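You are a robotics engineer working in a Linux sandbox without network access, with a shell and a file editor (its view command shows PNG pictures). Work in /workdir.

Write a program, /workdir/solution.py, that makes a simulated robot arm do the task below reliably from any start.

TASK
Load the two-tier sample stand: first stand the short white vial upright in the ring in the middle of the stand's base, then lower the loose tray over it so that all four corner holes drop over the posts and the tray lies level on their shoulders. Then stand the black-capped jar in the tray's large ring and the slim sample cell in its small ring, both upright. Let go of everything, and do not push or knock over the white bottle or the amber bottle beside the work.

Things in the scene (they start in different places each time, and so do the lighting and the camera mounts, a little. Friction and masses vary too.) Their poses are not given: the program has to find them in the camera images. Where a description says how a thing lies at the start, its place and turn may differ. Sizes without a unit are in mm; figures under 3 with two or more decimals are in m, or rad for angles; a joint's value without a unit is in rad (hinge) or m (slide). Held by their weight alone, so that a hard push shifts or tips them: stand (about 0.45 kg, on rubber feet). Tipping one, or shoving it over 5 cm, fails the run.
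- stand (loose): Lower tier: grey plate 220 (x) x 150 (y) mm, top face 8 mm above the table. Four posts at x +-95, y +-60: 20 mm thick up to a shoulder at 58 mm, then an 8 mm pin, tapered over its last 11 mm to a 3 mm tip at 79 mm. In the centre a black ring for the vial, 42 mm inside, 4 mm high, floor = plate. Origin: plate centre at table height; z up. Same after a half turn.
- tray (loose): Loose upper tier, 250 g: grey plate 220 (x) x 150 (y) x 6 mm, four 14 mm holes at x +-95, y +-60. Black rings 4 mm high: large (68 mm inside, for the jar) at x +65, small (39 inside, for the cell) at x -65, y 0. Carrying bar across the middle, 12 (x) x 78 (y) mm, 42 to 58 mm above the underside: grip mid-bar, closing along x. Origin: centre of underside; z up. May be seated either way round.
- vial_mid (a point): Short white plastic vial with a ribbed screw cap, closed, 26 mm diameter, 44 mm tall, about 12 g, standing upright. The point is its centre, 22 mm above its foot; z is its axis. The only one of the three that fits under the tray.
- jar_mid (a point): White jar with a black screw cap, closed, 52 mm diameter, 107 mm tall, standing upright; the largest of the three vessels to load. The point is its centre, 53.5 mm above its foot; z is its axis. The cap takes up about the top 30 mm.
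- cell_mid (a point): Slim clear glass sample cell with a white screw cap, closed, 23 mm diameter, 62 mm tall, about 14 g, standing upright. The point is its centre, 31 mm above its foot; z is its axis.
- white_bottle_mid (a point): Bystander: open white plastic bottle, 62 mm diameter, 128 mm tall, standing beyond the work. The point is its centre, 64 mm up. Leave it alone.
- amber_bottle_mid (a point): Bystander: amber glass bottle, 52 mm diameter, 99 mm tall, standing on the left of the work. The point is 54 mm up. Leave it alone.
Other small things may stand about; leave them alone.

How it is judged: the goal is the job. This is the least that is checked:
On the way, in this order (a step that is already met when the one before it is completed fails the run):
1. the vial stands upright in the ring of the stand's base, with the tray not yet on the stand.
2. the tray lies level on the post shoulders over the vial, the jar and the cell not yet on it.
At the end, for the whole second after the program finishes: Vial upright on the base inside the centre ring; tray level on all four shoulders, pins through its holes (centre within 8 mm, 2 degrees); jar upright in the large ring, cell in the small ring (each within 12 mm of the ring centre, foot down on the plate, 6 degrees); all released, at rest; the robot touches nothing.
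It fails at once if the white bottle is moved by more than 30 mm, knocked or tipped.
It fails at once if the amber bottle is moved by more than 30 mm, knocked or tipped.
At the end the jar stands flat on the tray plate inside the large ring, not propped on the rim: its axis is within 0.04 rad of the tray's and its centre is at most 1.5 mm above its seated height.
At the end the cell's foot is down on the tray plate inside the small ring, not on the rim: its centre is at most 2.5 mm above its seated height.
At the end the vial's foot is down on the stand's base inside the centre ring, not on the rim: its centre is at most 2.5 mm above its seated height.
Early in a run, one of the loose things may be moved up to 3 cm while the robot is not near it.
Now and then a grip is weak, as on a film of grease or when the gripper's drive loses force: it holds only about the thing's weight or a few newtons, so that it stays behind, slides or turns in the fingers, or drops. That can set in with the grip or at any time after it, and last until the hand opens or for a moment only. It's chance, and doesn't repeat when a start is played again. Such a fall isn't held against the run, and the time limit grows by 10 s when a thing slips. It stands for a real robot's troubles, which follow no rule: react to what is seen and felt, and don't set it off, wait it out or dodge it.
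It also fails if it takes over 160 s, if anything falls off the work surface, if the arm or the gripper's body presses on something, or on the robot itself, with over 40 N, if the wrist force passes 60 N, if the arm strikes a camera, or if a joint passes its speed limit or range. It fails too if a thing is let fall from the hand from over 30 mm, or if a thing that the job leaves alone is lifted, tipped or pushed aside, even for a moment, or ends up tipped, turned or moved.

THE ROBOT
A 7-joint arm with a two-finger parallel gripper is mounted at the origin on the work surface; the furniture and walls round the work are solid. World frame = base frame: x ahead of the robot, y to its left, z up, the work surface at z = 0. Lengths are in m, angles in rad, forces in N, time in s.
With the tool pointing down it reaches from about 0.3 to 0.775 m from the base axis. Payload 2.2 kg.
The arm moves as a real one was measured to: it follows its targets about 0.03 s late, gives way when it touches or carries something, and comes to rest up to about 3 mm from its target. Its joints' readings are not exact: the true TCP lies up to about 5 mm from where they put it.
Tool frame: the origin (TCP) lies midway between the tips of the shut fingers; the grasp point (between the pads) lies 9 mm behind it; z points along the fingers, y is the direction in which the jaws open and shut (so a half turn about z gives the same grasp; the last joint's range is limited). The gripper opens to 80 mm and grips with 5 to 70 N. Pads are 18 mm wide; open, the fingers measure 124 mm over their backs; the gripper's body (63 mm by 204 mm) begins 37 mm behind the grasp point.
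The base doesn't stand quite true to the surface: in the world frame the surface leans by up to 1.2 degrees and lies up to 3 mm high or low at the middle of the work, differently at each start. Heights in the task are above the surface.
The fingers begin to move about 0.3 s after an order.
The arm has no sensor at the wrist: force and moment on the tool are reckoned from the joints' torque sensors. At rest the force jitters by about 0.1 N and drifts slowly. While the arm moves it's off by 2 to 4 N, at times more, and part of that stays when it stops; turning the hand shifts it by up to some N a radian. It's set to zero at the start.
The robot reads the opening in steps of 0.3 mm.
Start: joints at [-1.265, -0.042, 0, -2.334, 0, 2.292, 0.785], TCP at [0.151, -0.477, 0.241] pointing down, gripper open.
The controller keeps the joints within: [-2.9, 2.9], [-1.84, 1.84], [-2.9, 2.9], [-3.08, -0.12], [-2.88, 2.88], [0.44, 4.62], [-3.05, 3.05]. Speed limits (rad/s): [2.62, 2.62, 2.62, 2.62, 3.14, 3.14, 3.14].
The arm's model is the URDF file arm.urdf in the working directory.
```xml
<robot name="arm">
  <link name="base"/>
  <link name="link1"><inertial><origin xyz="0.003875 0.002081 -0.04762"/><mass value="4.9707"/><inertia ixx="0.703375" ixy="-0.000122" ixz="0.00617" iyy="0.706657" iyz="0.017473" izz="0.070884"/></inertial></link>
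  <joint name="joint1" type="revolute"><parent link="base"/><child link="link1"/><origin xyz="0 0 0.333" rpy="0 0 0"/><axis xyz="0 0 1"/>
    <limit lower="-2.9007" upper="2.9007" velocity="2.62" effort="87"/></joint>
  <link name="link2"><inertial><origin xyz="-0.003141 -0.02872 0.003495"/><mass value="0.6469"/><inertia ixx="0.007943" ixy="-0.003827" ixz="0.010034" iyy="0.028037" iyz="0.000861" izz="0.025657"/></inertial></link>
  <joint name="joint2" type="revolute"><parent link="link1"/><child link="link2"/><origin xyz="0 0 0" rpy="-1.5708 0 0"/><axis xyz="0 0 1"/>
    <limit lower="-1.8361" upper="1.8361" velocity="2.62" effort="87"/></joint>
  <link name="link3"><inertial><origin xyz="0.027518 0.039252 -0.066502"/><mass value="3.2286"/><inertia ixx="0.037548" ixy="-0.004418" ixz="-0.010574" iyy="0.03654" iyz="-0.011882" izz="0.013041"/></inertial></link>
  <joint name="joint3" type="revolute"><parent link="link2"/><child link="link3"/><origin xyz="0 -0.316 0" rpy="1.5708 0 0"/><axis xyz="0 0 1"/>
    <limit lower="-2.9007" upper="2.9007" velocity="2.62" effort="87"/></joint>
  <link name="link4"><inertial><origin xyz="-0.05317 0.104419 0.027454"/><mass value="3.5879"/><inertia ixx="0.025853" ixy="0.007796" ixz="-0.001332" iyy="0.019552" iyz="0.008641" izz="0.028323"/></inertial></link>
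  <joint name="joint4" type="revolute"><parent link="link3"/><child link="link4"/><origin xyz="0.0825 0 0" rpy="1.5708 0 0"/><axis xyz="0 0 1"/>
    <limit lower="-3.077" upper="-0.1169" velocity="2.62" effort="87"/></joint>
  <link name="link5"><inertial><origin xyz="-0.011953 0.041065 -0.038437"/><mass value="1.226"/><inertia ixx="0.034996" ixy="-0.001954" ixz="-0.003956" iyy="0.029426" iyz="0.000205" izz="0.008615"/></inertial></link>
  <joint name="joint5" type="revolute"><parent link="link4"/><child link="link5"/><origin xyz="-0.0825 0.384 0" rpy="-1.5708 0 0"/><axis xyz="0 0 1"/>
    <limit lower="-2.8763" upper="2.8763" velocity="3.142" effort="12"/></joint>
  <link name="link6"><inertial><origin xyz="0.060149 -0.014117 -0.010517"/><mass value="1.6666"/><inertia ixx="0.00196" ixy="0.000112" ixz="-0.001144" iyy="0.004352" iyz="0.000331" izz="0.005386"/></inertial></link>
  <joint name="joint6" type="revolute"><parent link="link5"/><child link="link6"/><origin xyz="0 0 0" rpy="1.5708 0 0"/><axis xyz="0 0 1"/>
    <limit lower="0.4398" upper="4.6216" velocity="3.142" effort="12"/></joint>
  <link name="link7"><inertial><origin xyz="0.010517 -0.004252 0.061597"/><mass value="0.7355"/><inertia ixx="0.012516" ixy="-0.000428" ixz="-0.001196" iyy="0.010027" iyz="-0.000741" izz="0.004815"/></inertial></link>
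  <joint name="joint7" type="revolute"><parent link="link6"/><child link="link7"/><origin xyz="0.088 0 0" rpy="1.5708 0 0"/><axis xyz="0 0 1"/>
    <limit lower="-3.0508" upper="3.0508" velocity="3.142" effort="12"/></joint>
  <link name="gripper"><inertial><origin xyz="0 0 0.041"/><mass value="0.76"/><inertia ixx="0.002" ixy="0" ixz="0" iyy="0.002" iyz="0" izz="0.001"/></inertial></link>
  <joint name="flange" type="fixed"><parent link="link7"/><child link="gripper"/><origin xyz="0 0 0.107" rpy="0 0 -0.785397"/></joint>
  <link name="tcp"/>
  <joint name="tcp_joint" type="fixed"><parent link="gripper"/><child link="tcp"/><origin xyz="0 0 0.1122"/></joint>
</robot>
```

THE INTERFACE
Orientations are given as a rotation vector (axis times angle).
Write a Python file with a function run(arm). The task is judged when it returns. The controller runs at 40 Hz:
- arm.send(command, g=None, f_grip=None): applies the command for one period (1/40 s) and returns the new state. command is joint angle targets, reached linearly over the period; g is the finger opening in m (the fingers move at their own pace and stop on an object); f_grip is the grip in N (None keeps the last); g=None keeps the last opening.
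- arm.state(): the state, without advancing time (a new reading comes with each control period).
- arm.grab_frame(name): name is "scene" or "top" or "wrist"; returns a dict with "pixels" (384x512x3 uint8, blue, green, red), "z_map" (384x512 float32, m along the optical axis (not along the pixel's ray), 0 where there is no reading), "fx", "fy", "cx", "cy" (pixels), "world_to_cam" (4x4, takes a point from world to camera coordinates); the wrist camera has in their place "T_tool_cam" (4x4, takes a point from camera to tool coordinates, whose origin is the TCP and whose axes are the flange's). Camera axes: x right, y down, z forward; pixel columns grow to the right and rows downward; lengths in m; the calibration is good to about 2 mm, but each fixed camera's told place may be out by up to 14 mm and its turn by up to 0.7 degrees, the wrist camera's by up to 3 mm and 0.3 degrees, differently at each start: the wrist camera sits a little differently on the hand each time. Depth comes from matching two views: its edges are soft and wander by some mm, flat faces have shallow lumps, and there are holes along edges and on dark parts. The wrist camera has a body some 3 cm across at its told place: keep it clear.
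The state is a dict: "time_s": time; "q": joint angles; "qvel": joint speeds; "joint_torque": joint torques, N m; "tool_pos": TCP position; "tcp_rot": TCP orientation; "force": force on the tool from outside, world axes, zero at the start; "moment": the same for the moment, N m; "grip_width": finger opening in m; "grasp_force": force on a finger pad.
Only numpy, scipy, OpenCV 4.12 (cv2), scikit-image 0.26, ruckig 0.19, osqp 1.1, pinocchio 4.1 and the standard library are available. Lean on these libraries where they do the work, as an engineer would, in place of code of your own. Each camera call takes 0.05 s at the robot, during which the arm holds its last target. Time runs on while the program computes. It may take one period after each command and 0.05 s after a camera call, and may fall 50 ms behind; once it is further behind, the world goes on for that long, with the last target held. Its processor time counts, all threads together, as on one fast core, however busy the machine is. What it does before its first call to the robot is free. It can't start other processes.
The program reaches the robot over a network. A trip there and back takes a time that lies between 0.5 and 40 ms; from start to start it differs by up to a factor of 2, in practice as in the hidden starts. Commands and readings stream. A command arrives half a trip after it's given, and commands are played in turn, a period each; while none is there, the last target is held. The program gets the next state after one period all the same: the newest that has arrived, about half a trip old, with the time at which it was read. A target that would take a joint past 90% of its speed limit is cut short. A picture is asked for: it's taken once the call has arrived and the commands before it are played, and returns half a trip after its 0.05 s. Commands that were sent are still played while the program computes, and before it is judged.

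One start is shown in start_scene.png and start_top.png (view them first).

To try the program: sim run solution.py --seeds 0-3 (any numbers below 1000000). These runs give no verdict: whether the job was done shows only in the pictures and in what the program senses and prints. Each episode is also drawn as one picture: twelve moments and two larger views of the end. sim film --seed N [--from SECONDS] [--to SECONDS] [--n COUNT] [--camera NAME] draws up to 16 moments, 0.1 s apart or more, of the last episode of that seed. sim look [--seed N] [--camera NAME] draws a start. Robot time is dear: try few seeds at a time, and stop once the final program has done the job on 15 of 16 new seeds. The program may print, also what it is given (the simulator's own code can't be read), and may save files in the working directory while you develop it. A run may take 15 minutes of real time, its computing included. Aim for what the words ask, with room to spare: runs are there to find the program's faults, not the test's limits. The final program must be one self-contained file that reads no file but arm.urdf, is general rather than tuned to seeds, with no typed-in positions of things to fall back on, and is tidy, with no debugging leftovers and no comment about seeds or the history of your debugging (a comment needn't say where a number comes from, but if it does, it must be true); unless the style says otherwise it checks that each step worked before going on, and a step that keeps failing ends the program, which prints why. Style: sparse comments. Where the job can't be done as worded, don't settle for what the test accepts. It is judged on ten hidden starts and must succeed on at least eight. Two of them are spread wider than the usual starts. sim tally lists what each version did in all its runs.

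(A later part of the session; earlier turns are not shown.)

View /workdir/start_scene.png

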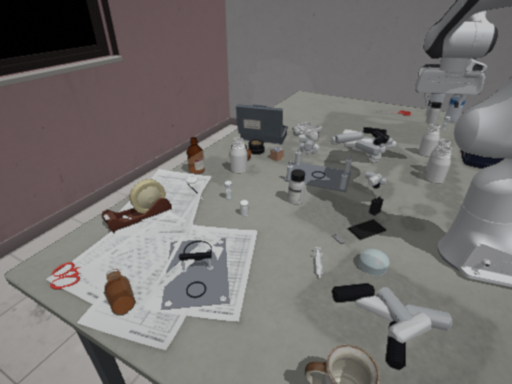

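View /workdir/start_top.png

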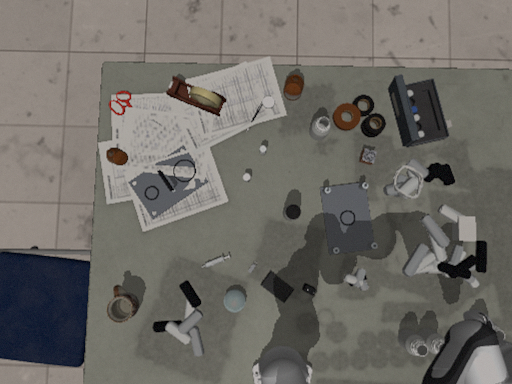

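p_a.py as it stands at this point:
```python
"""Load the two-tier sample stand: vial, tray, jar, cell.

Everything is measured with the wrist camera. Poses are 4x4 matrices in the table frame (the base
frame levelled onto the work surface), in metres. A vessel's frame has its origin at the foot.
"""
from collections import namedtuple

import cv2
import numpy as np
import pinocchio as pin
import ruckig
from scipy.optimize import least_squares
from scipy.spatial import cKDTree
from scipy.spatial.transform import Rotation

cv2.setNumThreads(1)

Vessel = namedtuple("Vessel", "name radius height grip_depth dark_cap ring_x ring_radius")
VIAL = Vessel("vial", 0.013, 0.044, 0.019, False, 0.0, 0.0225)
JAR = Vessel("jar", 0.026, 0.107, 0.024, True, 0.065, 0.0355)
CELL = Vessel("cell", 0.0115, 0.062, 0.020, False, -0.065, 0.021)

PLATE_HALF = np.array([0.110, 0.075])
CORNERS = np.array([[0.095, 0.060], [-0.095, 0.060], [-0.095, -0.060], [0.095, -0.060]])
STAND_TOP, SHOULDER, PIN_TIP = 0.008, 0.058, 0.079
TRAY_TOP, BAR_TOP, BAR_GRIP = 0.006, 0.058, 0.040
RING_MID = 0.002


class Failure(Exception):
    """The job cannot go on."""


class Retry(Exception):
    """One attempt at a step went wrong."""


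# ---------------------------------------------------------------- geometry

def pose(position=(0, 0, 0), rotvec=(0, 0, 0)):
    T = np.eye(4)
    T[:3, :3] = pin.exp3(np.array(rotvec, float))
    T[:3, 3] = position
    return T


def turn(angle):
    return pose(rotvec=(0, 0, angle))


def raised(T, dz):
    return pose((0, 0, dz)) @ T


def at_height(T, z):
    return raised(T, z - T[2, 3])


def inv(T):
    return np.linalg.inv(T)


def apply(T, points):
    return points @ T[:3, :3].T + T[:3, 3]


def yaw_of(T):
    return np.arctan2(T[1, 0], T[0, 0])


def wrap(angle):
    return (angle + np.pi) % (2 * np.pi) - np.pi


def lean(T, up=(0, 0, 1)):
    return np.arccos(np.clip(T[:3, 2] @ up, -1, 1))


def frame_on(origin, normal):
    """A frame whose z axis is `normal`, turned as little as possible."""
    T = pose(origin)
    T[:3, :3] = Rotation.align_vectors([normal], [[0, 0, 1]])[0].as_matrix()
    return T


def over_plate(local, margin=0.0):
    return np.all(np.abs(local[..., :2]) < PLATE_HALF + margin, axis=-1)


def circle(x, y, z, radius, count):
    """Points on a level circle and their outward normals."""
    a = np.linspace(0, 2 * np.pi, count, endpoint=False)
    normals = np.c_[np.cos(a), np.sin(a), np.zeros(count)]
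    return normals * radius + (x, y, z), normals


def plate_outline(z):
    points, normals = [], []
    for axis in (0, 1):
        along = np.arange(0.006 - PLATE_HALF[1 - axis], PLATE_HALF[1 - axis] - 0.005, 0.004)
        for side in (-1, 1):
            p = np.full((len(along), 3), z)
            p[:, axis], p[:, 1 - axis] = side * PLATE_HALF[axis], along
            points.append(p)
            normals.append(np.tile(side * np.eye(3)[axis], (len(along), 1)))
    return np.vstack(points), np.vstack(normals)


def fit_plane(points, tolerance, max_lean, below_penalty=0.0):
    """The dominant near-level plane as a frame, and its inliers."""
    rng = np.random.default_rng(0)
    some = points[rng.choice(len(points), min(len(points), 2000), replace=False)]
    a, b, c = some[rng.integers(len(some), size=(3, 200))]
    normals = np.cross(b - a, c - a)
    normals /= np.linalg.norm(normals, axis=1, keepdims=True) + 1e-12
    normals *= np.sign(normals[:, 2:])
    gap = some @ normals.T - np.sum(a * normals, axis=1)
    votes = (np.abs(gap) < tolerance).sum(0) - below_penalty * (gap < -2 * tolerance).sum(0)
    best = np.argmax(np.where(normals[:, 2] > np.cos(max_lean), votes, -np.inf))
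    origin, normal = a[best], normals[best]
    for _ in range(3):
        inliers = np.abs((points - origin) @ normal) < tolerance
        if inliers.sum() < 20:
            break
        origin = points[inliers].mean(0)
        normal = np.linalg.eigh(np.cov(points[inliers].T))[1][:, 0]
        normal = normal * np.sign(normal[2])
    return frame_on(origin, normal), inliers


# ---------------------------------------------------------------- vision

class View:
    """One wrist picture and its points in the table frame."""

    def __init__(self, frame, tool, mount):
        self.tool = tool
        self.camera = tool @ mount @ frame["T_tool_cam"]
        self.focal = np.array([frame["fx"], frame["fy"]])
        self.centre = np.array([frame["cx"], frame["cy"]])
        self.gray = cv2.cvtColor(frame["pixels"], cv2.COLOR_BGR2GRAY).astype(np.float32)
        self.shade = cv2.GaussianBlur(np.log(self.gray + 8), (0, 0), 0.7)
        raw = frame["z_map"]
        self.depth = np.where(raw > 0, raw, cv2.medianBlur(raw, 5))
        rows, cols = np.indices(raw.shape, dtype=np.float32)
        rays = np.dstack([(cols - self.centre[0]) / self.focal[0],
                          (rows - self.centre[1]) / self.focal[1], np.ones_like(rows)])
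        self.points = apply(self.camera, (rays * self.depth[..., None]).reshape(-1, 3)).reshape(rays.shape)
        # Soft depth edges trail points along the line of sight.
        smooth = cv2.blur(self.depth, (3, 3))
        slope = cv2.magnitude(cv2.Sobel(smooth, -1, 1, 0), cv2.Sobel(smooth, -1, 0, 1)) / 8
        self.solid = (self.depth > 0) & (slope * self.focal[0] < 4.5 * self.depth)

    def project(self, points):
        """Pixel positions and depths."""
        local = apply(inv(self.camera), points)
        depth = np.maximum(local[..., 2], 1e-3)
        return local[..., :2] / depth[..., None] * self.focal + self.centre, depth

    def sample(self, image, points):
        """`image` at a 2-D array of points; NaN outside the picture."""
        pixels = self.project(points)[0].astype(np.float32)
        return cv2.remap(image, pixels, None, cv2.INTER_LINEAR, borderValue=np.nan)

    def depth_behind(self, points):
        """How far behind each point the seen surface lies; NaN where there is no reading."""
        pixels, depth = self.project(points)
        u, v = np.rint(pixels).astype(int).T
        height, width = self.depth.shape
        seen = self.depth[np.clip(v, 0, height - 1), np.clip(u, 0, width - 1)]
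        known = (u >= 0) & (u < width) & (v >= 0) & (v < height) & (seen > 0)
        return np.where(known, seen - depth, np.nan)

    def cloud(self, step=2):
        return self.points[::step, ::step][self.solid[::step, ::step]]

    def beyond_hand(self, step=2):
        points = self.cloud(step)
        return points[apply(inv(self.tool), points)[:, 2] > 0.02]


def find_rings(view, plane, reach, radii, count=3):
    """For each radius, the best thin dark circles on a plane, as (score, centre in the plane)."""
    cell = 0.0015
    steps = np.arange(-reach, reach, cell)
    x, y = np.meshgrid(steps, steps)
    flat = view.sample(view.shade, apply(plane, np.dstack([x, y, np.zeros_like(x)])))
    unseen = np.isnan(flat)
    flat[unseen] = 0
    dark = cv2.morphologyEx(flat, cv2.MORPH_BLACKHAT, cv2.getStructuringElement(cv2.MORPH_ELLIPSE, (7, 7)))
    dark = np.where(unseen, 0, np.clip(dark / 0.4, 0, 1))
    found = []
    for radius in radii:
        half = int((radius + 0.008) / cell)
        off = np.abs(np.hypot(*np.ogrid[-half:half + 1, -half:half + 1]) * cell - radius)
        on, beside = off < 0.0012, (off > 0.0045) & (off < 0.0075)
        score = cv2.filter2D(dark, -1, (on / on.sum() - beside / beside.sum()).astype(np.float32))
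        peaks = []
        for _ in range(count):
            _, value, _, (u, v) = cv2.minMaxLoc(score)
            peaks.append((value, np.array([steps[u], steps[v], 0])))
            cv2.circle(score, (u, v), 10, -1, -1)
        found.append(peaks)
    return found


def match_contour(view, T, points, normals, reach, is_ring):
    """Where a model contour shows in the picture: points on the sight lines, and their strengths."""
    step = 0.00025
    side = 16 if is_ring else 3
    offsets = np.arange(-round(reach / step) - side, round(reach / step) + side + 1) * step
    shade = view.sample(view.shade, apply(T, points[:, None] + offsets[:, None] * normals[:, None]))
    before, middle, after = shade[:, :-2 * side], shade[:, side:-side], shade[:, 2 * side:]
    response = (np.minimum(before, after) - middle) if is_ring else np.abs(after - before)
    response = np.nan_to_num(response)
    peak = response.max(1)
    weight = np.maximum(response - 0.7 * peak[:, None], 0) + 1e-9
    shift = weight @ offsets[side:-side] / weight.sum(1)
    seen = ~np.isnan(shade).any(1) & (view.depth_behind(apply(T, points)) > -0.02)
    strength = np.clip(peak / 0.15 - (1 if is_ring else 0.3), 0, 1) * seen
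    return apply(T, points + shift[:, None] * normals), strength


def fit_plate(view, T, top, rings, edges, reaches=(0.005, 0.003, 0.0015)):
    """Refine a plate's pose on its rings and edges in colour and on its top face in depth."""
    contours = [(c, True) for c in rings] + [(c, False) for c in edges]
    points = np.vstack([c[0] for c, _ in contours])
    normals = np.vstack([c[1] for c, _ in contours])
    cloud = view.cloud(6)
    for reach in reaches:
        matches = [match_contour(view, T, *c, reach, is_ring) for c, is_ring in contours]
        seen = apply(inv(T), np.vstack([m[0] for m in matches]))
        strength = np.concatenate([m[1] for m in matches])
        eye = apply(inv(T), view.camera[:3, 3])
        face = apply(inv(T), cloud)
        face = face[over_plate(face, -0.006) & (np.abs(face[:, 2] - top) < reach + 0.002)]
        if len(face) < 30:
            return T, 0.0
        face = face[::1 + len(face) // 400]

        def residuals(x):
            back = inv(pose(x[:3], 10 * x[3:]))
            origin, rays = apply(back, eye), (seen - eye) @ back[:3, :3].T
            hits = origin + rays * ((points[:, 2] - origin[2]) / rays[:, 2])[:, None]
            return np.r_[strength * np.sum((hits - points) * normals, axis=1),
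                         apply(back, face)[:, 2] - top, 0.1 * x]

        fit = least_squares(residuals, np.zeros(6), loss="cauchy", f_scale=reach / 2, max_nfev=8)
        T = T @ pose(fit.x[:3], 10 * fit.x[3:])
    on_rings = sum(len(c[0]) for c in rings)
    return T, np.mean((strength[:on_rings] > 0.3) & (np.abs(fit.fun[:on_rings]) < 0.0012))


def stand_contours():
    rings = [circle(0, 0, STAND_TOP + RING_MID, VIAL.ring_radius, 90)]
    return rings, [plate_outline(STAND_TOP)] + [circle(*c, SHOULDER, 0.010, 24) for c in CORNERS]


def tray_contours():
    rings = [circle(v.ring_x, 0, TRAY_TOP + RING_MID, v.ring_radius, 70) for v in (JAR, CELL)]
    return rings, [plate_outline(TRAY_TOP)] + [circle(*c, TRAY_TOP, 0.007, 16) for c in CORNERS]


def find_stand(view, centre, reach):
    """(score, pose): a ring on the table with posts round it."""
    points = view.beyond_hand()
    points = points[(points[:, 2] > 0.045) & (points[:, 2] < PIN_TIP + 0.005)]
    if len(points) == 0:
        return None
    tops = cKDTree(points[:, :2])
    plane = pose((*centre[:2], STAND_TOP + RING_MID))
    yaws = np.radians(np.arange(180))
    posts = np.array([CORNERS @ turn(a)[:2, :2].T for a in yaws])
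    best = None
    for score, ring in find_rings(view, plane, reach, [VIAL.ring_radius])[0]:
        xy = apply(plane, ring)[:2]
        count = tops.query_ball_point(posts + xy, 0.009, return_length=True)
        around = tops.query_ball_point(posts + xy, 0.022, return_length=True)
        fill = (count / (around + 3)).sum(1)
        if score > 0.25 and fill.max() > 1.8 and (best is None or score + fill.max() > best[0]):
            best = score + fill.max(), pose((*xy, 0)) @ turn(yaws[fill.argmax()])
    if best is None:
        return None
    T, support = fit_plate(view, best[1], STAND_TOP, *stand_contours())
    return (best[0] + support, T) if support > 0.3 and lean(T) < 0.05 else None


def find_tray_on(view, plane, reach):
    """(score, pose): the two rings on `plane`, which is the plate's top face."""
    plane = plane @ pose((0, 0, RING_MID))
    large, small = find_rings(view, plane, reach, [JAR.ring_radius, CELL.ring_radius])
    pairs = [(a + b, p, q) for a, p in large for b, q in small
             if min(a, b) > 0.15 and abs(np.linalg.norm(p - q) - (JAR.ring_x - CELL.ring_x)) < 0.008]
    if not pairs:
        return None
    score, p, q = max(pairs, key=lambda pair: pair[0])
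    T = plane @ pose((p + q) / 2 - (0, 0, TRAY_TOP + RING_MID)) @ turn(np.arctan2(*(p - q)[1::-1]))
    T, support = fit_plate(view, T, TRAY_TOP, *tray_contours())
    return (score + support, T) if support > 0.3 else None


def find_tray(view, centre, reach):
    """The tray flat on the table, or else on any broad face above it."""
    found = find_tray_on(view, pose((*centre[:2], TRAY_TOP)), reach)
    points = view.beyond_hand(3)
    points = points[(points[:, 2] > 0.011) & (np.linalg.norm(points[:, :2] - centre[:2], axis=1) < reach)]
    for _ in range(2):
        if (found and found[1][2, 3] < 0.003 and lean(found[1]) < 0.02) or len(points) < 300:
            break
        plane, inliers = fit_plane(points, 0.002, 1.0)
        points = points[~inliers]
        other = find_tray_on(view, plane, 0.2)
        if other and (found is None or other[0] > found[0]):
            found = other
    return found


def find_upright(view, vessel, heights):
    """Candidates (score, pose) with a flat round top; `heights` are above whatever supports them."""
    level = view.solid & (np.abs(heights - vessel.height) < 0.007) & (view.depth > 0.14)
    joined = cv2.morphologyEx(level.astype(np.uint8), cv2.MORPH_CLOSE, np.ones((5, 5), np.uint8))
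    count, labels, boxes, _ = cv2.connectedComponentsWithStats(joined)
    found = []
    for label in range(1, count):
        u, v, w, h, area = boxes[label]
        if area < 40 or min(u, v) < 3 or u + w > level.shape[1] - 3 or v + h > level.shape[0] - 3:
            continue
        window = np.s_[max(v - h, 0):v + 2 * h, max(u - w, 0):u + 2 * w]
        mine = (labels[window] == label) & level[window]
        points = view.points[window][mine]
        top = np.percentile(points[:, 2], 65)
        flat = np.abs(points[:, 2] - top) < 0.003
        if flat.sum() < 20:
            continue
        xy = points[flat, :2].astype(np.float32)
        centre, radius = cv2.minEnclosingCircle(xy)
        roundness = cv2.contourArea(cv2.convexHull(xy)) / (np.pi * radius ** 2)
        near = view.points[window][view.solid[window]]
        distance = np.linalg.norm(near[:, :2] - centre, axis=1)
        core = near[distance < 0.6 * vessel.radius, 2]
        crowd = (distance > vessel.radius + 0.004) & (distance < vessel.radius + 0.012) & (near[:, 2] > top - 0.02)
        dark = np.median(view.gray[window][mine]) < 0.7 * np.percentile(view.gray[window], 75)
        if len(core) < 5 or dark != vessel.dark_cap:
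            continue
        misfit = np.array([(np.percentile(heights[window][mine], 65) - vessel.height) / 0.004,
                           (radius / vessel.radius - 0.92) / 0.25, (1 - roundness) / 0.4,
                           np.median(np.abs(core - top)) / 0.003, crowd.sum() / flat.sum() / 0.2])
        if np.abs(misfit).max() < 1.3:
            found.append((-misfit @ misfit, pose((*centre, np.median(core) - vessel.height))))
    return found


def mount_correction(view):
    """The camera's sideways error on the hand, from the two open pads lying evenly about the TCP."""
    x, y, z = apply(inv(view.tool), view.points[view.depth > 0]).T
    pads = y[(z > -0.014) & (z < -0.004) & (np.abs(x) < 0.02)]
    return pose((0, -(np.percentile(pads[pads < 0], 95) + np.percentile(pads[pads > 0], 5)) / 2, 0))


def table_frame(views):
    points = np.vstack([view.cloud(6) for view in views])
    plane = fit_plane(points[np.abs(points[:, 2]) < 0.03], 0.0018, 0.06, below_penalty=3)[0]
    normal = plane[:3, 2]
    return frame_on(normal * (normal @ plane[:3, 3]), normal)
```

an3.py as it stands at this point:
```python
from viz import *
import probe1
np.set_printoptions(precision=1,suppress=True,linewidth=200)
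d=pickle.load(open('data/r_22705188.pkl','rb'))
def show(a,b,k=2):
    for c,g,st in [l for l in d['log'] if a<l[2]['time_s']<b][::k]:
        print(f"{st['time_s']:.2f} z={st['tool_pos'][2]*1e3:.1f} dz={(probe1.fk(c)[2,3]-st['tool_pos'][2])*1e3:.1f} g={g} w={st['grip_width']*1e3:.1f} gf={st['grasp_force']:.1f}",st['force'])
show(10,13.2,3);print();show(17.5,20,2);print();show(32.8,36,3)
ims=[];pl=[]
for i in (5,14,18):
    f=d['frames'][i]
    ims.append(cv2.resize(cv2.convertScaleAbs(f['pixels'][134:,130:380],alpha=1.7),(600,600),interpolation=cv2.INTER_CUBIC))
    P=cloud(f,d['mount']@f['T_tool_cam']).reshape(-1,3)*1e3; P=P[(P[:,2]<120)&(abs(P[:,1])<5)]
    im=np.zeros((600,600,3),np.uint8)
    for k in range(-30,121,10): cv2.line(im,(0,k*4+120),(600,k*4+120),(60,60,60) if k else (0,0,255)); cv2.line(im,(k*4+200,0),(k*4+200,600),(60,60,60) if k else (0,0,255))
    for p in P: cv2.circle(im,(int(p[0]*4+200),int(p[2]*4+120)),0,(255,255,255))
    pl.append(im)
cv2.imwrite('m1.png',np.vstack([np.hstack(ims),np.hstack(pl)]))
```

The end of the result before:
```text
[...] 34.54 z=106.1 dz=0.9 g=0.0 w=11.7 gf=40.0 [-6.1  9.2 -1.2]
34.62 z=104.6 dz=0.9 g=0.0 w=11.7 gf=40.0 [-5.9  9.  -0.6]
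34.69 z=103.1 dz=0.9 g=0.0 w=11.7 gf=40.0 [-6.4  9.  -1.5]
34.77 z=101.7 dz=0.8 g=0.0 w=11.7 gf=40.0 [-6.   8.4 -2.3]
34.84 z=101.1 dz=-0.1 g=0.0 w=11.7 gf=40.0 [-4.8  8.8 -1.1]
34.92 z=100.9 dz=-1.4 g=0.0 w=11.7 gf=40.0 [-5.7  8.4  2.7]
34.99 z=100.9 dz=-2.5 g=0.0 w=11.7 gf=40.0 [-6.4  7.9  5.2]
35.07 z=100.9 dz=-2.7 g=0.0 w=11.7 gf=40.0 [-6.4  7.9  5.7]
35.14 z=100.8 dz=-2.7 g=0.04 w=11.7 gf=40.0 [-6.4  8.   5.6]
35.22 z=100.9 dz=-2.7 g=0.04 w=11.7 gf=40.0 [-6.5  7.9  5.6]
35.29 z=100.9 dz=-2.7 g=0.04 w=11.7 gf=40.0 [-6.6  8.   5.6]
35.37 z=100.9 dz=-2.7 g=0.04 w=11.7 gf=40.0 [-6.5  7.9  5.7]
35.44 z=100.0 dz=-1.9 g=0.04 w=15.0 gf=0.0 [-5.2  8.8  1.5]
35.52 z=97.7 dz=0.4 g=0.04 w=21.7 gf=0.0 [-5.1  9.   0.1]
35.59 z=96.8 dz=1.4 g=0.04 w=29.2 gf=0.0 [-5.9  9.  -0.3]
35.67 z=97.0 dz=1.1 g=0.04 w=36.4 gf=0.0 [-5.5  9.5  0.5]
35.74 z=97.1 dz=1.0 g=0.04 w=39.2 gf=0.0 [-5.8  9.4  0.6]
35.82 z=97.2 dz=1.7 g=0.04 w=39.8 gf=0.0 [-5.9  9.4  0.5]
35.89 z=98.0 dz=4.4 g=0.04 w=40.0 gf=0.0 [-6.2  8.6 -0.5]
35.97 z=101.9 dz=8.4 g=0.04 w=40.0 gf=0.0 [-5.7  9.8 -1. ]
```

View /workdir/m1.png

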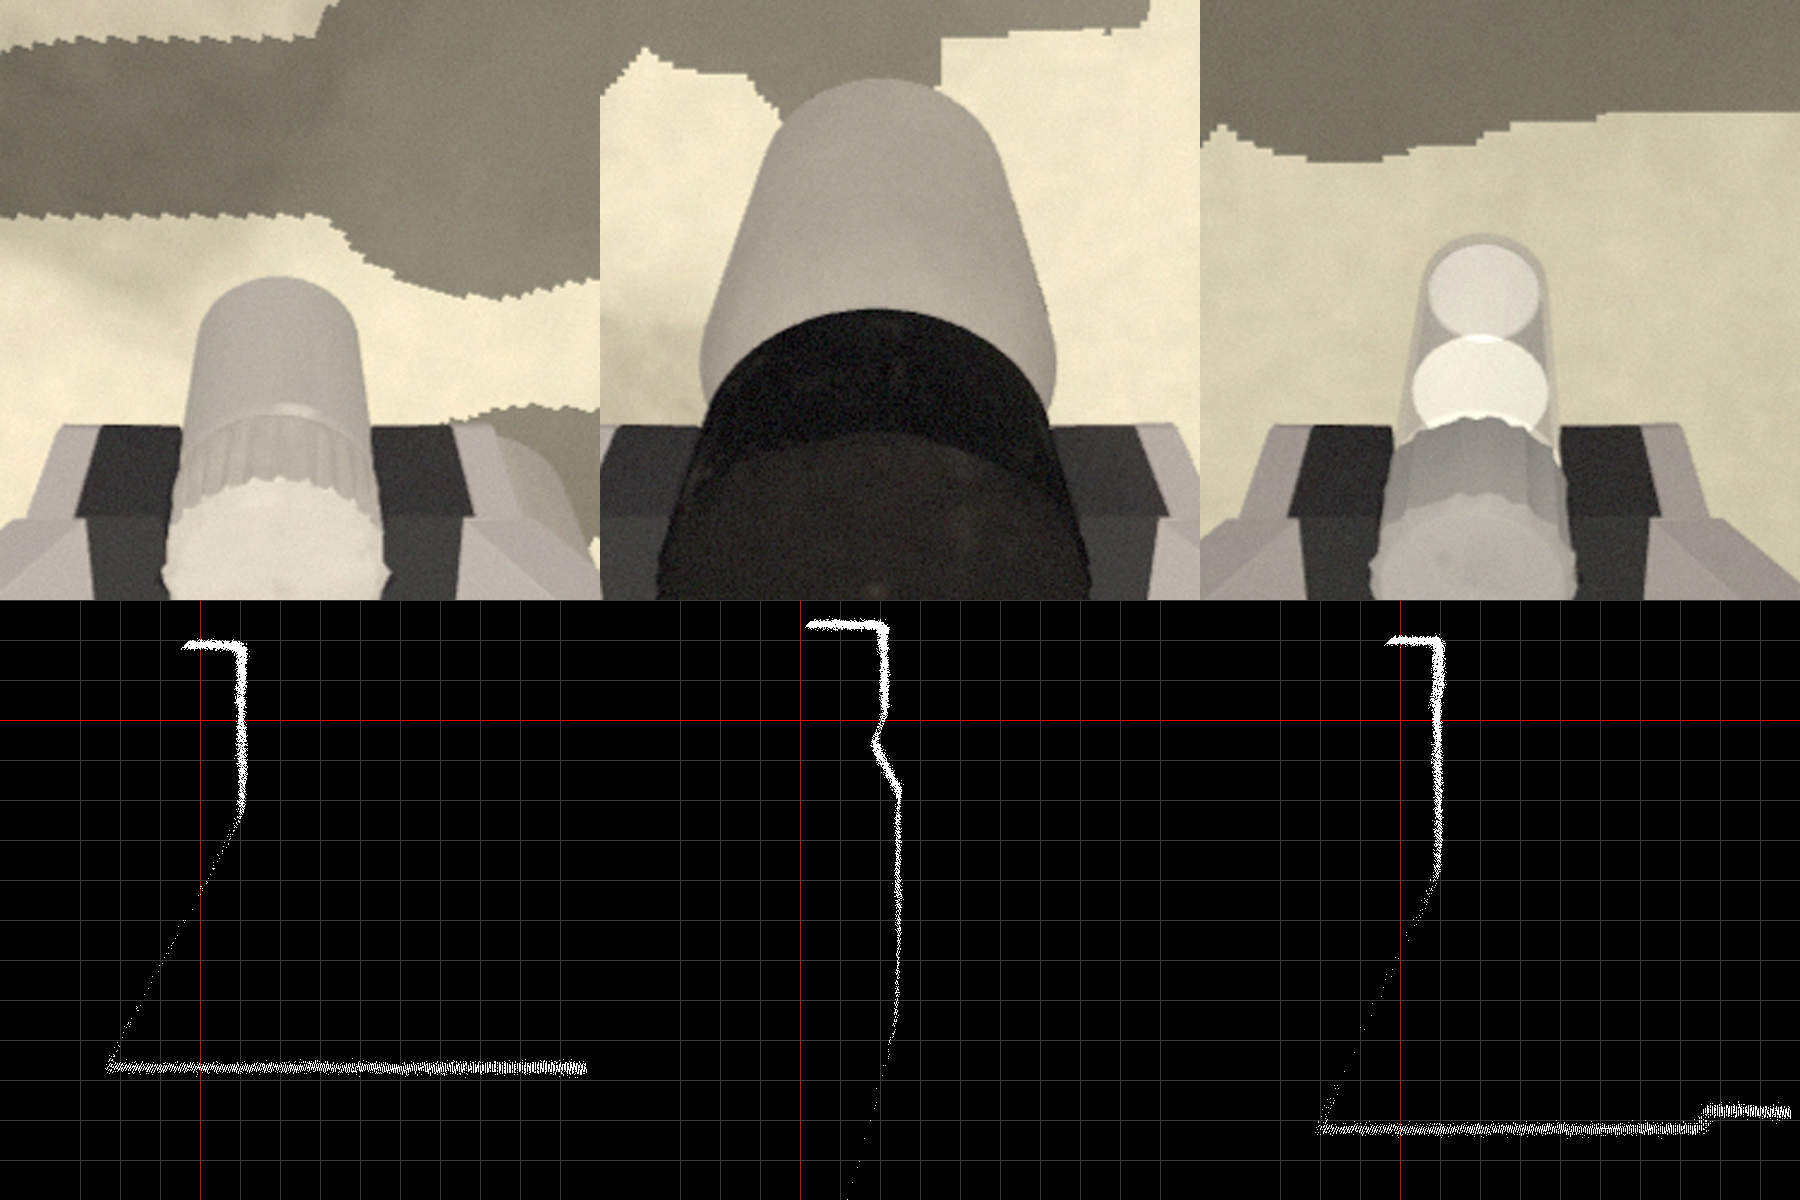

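```bash
cd /workdir; python3 - <<'E'
s=open('p_a.py').read()
a=s.index('Vessel = namedtuple'); b=s.index('PLATE_HALF =')
s=s[:a]+'''Vessel = namedtuple("Vessel", "name radius cap_radius height grip_depth ring_x ring_radius")
VIAL = Vessel("vial", 0.0122, 0.012, 0.044, 0.019, 0.0, 0.0225)
JAR = Vessel("jar", 0.026, 0.022, 0.107, 0.024, 0.065, 0.0355)
CELL = Vessel("cell", 0.0108, 0.0106, 0.062, 0.020, -0.065, 0.021)

'''+s[b:]
a=s.index('def find_stand('); b=s.index('def find_tray_on(')
s=s[:a]+'''def find_stand(view, centre, reach, yaw=None):
    """(score, pose) or None: a ring on the table, with posts round it unless the yaw is given."""
    points = view.beyond_hand()
    tops = cKDTree(points[(points[:, 2] > 0.045) & (points[:, 2] < PIN_TIP + 0.005), :2])
    plane = pose((*centre[:2], STAND_TOP + RING_MID))
    yaws = np.radians(np.arange(180)) if yaw is None else [yaw]
    posts = np.array([CORNERS @ turn(a)[:2, :2].T for a in yaws])
    found = []
    for score, ring in find_rings(view, plane, reach, [VIAL.ring_radius])[0]:
        xy = apply(plane, ring)[:2]
        on, around = (tops.query_ball_point(posts + xy, r, return_length=True) for r in (0.009, 0.022))
        fill = (on / (around + 3)).sum(1)
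        if score > 0.25 and (yaw is not None or fill.max() > 1.8):
            found.append((score + fill.max(), pose((*xy, 0)) @ turn(yaws[fill.argmax()])))
    if not found:
        return None
    score, T = top_scorer(found)
    T, agreement = fit_plate(view, T, STAND_TOP, *stand_contours())
    return (score + agreement, T) if agreement > 0.3 and lean(T) < 0.05 else None


'''+s[b:]
a=s.index('def find_tray_on('); b=s.index('def mount_correction(')
s=s[:a]+'''def find_tray_on(view, plane, reach):
    """(score, pose) or None: the two rings on `plane`, which is the plate's top face."""
    plane = plane @ pose((0, 0, RING_MID))
    large, small = find_rings(view, plane, reach, [JAR.ring_radius, CELL.ring_radius])
    pairs = [(a + b, p, q) for a, p in large for b, q in small
             if min(a, b) > 0.15 and abs(np.linalg.norm(p - q) - (JAR.ring_x - CELL.ring_x)) < 0.008]
    if not pairs:
        return None
    score, p, q = top_scorer(pairs)
    T = plane @ pose((p + q) / 2 - (0, 0, TRAY_TOP + RING_MID)) @ turn(np.arctan2(*(p - q)[1::-1]))
    T, agreement = fit_plate(view, T, TRAY_TOP, *tray_contours())
    return (score + agreement, T) if agreement > 0.3 else None


def find_tray_among(view, points):
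    """(score, pose) or None: the tray on one of the broad faces in `points`, however it leans."""
    found = []
    for _ in range(2):
        if len(points) > 200:
            plane, inliers = fit_plane(points, 0.002, 1.1)
            found.append(find_tray_on(view, plane, 0.2))
            points = points[~inliers]
    return top_scorer(found)


def vessel_gap(points, vessel, T):
    """Roughly the signed distance of points from the vessel's surface."""
    local = apply(inv(T), points)
    radius = np.interp(vessel.height - local[:, 2], (0.030, 0.042), (vessel.cap_radius, vessel.radius))
    return np.maximum(np.hypot(local[:, 0], local[:, 1]) - radius,
                      np.abs(local[:, 2] - vessel.height / 2) - vessel.height / 2)


def fit_vessel(points, vessel, place, starts):
    """The best pose `place(x)` for the points, and the share of them that lie on the vessel."""
    points = points[::1 + len(points) // 500]
    fits = [least_squares(lambda x: np.r_[vessel_gap(points, vessel, place(x)), 0.1 * (x - start)], start,
                          loss="cauchy", f_scale=0.0015, max_nfev=20) for start in np.array(starts, float)]
    fit = min(fits, key=lambda f: f.cost)
    return place(fit.x), np.mean(np.abs(fit.fun[:len(points)]) < 0.002)


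def refine_vessel(points, vessel, T):
    middle = pose((0, 0, vessel.height / 2))
    return fit_vessel(points, vessel, lambda x: T @ middle @ pose(x[:3], (30 * x[3], 30 * x[4], 0)) @ inv(middle),
                      [np.zeros(5)])


def measure_held(view, vessel, held, floor):
    """The vessel's pose in the tool frame, allowing for sliding and turning between the pads."""
    points = view.cloud()
    points = apply(inv(view.tool), points[points[:, 2] > floor])
    pads = pose((0, 0, -0.009))
    points = points[(np.abs(points[:, 1]) < 0.6 * vessel.cap_radius)
                    & (np.linalg.norm(points - pads[:3, 3], axis=1) < vessel.height + 0.005)]
    if len(points) < 40:
        return held
    T, agreement = fit_vessel(points, vessel,
                              lambda x: pads @ pose((x[0], 0, x[1]), (0, 30 * x[2], 0)) @ inv(pads) @ held,
                              [(0, slide, angle / 30) for slide in (0, 0.008) for angle in (0, -0.45, 0.45)])
    return T if agreement > 0.6 else held


def blobs(mask):
    """Each patch of the mask that is wholly in the picture, as (window round it, mask in the window)."""
    joined = cv2.morphologyEx(mask.astype(np.uint8), cv2.MORPH_CLOSE, np.ones((5, 5), np.uint8))
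    count, labels, boxes, _ = cv2.connectedComponentsWithStats(joined)
    for label in range(1, count):
        u, v, w, h, area = boxes[label]
        if area >= 40 and min(u, v) > 2 and u + w < mask.shape[1] - 2 and v + h < mask.shape[0] - 2:
            window = np.s_[max(v - h, 0):v + 2 * h, max(u - w, 0):u + 2 * w]
            yield window, (labels[window] == label) & mask[window]


def find_upright(view, vessel, heights):
    """Candidates (score, pose) with a flat round top; `heights` are above whatever supports them."""
    found = []
    for window, mine in blobs(view.solid & (np.abs(heights - vessel.height) < 0.007)):
        points = view.points[window][mine]
        top = np.percentile(points[:, 2], 65)
        flat = np.abs(points[:, 2] - top) < 0.003
        if flat.sum() < 20:
            continue
        xy = points[flat, :2].astype(np.float32)
        centre, radius = cv2.minEnclosingCircle(xy)
        roundness = cv2.contourArea(cv2.convexHull(xy)) / (np.pi * radius ** 2)
        near = view.points[window][view.solid[window]]
        outside = np.linalg.norm(near[:, :2] - centre, axis=1) - vessel.cap_radius
        core = near[outside < -0.4 * vessel.cap_radius, 2]
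        crowd = (outside > 0.005) & (outside < 0.012) & (near[:, 2] > top - 0.015)
        dark = np.median(view.gray[window][mine]) < 0.6 * np.percentile(view.gray[window], 75)
        if len(core) < 5 or (vessel is JAR and not dark):
            continue
        misfit = np.array([(np.percentile(heights[window][mine], 65) - vessel.height) / 0.004,
                           (radius / vessel.cap_radius - 1) / 0.25, (1 - roundness) / 0.4,
                           np.median(np.abs(core - top)) / 0.003, crowd.sum() / flat.sum() / 0.3,
                           float(dark and vessel is not JAR)])
        if np.abs(misfit).max() < 1.3:
            found.append((-misfit @ misfit, pose((*centre, np.median(core) - vessel.height))))
    return found


def find_fallen(view, vessel, heights):
    """Candidates (score, pose) for the vessel on its side, the cap at either end."""
    found = []
    for window, mine in blobs(view.solid & (heights > 1.1 * vessel.radius) & (heights < 2 * vessel.radius + 0.03)):
        points = view.points[window][mine]
        axis = np.append(np.linalg.eigh(np.cov(points[:, :2].T))[1][:, 1], 0)
        across = np.cross(axis, (0, 0, 1))
        (start, end), sides = (np.percentile(points @ d, (1, 99)) for d in (axis, across))
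        if abs(end - start - vessel.height) > 0.004 + 0.12 * vessel.height or np.ptp(sides) > 2.6 * vessel.radius:
            continue
        middle = axis * (start + end) / 2 + across * sides.mean()
        middle[2] = np.percentile(points[:, 2], 80) - vessel.radius
        T, agreement = top_scorer([refine_vessel(points, vessel, lying(vessel, middle, d))[::-1] for d in (axis, -axis)])[::-1]
        if agreement > 0.6:
            found.append((agreement - 3, lying(vessel, middle_of(vessel, T), T[:3, 2])))
    return found


def cap_first(view, vessel, T):
    """The fallen vessel's pose with its z axis towards the cap."""
    return T


'''+s[b:]
s=s.replace('''def over_plate(''','''def lying(vessel, middle, axis):
    """The pose of a vessel on its side, its y axis level."""
    level = np.cross((0, 0, 1), axis)
    level /= np.linalg.norm(level)
    T = pose(middle - np.multiply(axis, vessel.height / 2))
    T[:3, :3] = np.c_[np.cross(level, axis), level, axis]
    return T


def middle_of(vessel, T):
    return apply(T, np.array([0, 0, vessel.height / 2]))


def top_scorer(found):
    return max((f for f in found if f), key=lambda f: f[0], default=None)


def over_plate(''')
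open('p_a.py','w').write(s)
E
cat > t3.py <<'E'
exec(open('p_a.py').read())
import pickle,time,probe1,sys
np.set_printoptions(precision=2,suppress=True,linewidth=200)
DOWN = pose(rotvec=(np.pi, 0, 0))
for n in ('r_22718766','r_22705188'):
    d=pickle.load(open(f'data/{n}.pkl','rb')); V=lambda i: View(d['frames'][i],d['base']@probe1.fk(d['frames'][i]['q']),d['mount'])
    for ves,idx in ((VIAL,(5,6)),(JAR,(14,15)),(CELL,(18,19))):
        h=inv(pose((0,0,ves.height-ves.grip_depth))@DOWN)
        for i in idx:
          for pert in (np.eye(4),pose((0.002,0,-0.008),(0,.4,0))):
            v=V(i); t=time.process_time(); T=measure_held(v,ves,pert@h,apply(v.tool@h,np.zeros(3))[2]-.02); e=inv(h)@T
            print(ves.name,i,e[:3,3]*1e3,np.degrees(pin.log3(e[:3,:3])),round(time.process_time()-t,3))
    for ves,i,sup in ((VIAL,4,0),(VIAL,7,.008),(VIAL,8,.008),(JAR,13,0),(JAR,16,.064),(CELL,17,0),(CELL,20,.064)):
        v=V(i)
        for s,T in find_upright(v,ves,v.points[...,2]-sup):
            p=v.cloud(1); p=p[(vessel_gap(p,ves,T)<.006)&(p[:,2]>T[2,3]+.012)]
            T2,a=refine_vessel(p,ves,T)
            print(ves.name,i,round(s,1),T[:3,3]*1e3,T2[:3,3]*1e3,'lean',round(np.degrees(lean(T2)),2),a)
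    v=V(6); print(find_stand(v,v.tool[:3,3],.07,np.radians(163.7 if n[-1]=='6' else 15.9)))
E
OMP_NUM_THREADS=1 python3 t3.py
```

```text
vial 5 [-0.61 -0.   -0.86] [-0.   -0.32  0.  ] 0.021
vial 5 [-0.61 -0.   -0.86] [-0.   -0.32  0.  ] 0.024
vial 6 [-0.47 -0.   -0.92] [ 0.   -0.54  0.  ] 0.019
vial 6 [-0.47 -0.   -0.92] [ 0.   -0.54  0.  ] 0.026
jar 14 [-0.83 -0.   -0.79] [ 0.   -0.19  0.  ] 0.019
jar 14 [-0.83 -0.   -0.79] [ 0.   -0.19  0.  ] 0.025
jar 15 [-6.73 -0.   -1.29] [-0.    3.38 -0.  ] 0.022
jar 15 [-6.73 -0.   -1.29] [ 0.    3.38 -0.  ] 0.027
cell 18 [-1.17 -0.   -0.15] [-0.    0.33 -0.  ] 0.022
cell 18 [-1.17 -0.   -0.15] [ 0.    0.33 -0.  ] 0.026
cell 19 [-1.23 -0.   -0.18] [ 0.    0.51 -0.  ] 0.02
cell 19 [-1.23 -0.   -0.18] [ 0.    0.51 -0.  ] 0.026
vial 4 -0.3 [547.11 189.02   1.21] [546.39 188.62   1.  ] lean 2.62 1.0
vial 7 -1.4 [ 563.66 -195.88   12.37] [ 557.94 -202.66   13.05] lean 13.8 0.9956521739130435
vial 8 -1.5 [ 563.41 -195.72   11.74] [ 554.38 -203.64   13.71] lean 14.36 0.9978070175438597
jar 13 -0.2 [620.61 161.32   1.05] [620.4  159.89   0.98] lean 0.34 0.9978947368421053
jar 16 -0.5 [ 630.89 -214.76   66.29] [ 629.95 -216.93   66.27] lean 0.24 0.9979123173277662
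cell 17 -0.2 [418.49 118.29  -0.45] [418.15 116.48  -0.55] lean 1.21 0.997920997920998
cell 20 -0.4 [ 505.42 -174.12   64.61] [ 505.57 -175.18   64.64] lean 0.81 0.9975369458128078
(np.float64(3.461566656263955), array([[-0.96, -0.28,  0.  ,  0.57],
       [ 0.28, -0.96,  0.01, -0.19],
       [ 0.  ,  0.01,  1.  ,  0.  ],
       [ 0.  ,  0.  ,  0.  ,  1.  ]]))
vial 5 [-1.33 -0.   -0.26] [ 0.    0.23 -0.  ] 0.021
vial 5 [-1.33 -0.   -0.26] [ 0.    0.23 -0.  ] 0.024
vial 6 [-1.02 -0.   -0.41] [-0.   -0.43  0.  ] 0.02
vial 6 [-1.02 -0.   -0.41] [ 0.   -0.43  0.  ] 0.027
jar 14 [-1.93 -0.   -0.1 ] [-0.    0.53 -0.  ] 0.022
jar 14 [-1.93 -0.   -0.1 ] [ 0.    0.53 -0.  ] 0.03
jar 15 [-2.01 -0.   -0.26] [ 0.    0.55 -0.  ] 0.02
jar 15 [-2.01 -0.   -0.26] [ 0.    0.55 -0.  ] 0.026
cell 18 [-0.87 -0.   -0.19] [ 0.    0.31 -0.  ] 0.022
cell 18 [-0.87 -0.   -0.19] [-0.    0.31 -0.  ] 0.028
cell 19 [-0.94 -0.   -0.29] [-0.    0.38 -0.  ] 0.02
cell 19 [-0.94 -0.   -0.29] [ 0.    0.38 -0.  ] 0.029
vial 4 -0.4 [429.19  68.62   1.38] [429.16  68.12   1.28] lean 0.53 0.9979591836734694
vial 7 -0.6 [541.25 390.44  10.53] [542.23 389.68  10.33] lean 1.88 0.9974093264248705
vial 8 -0.6 [540.59 390.05  10.44] [540.01 388.96  10.23] lean 1.37 0.994579945799458
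jar 13 -0.2 [496.89 140.94   1.39] [496.4  138.22   1.26] lean 0.44 1.0
jar 16 -0.6 [606.03 407.45  66.63] [605.75 403.74  66.58] lean 0.81 0.9978448275862069
cell 17 -0.2 [620.74 146.58   0.74] [620.57 144.98   0.57] lean 0.77 0.994269340974212
cell 20 -0.5 [481.99 372.52  65.09] [483.44 373.07  65.04] lean 1.61 1.0
(np.float64(3.1392462529498735), array([[ 0.96, -0.27,  0.  ,  0.55],
       [ 0.27,  0.96,  0.  ,  0.39],
       [-0.  , -0.  ,  1.  ,  0.  ],
       [ 0.  ,  0.  ,  0.  ,  1.  ]]))
```

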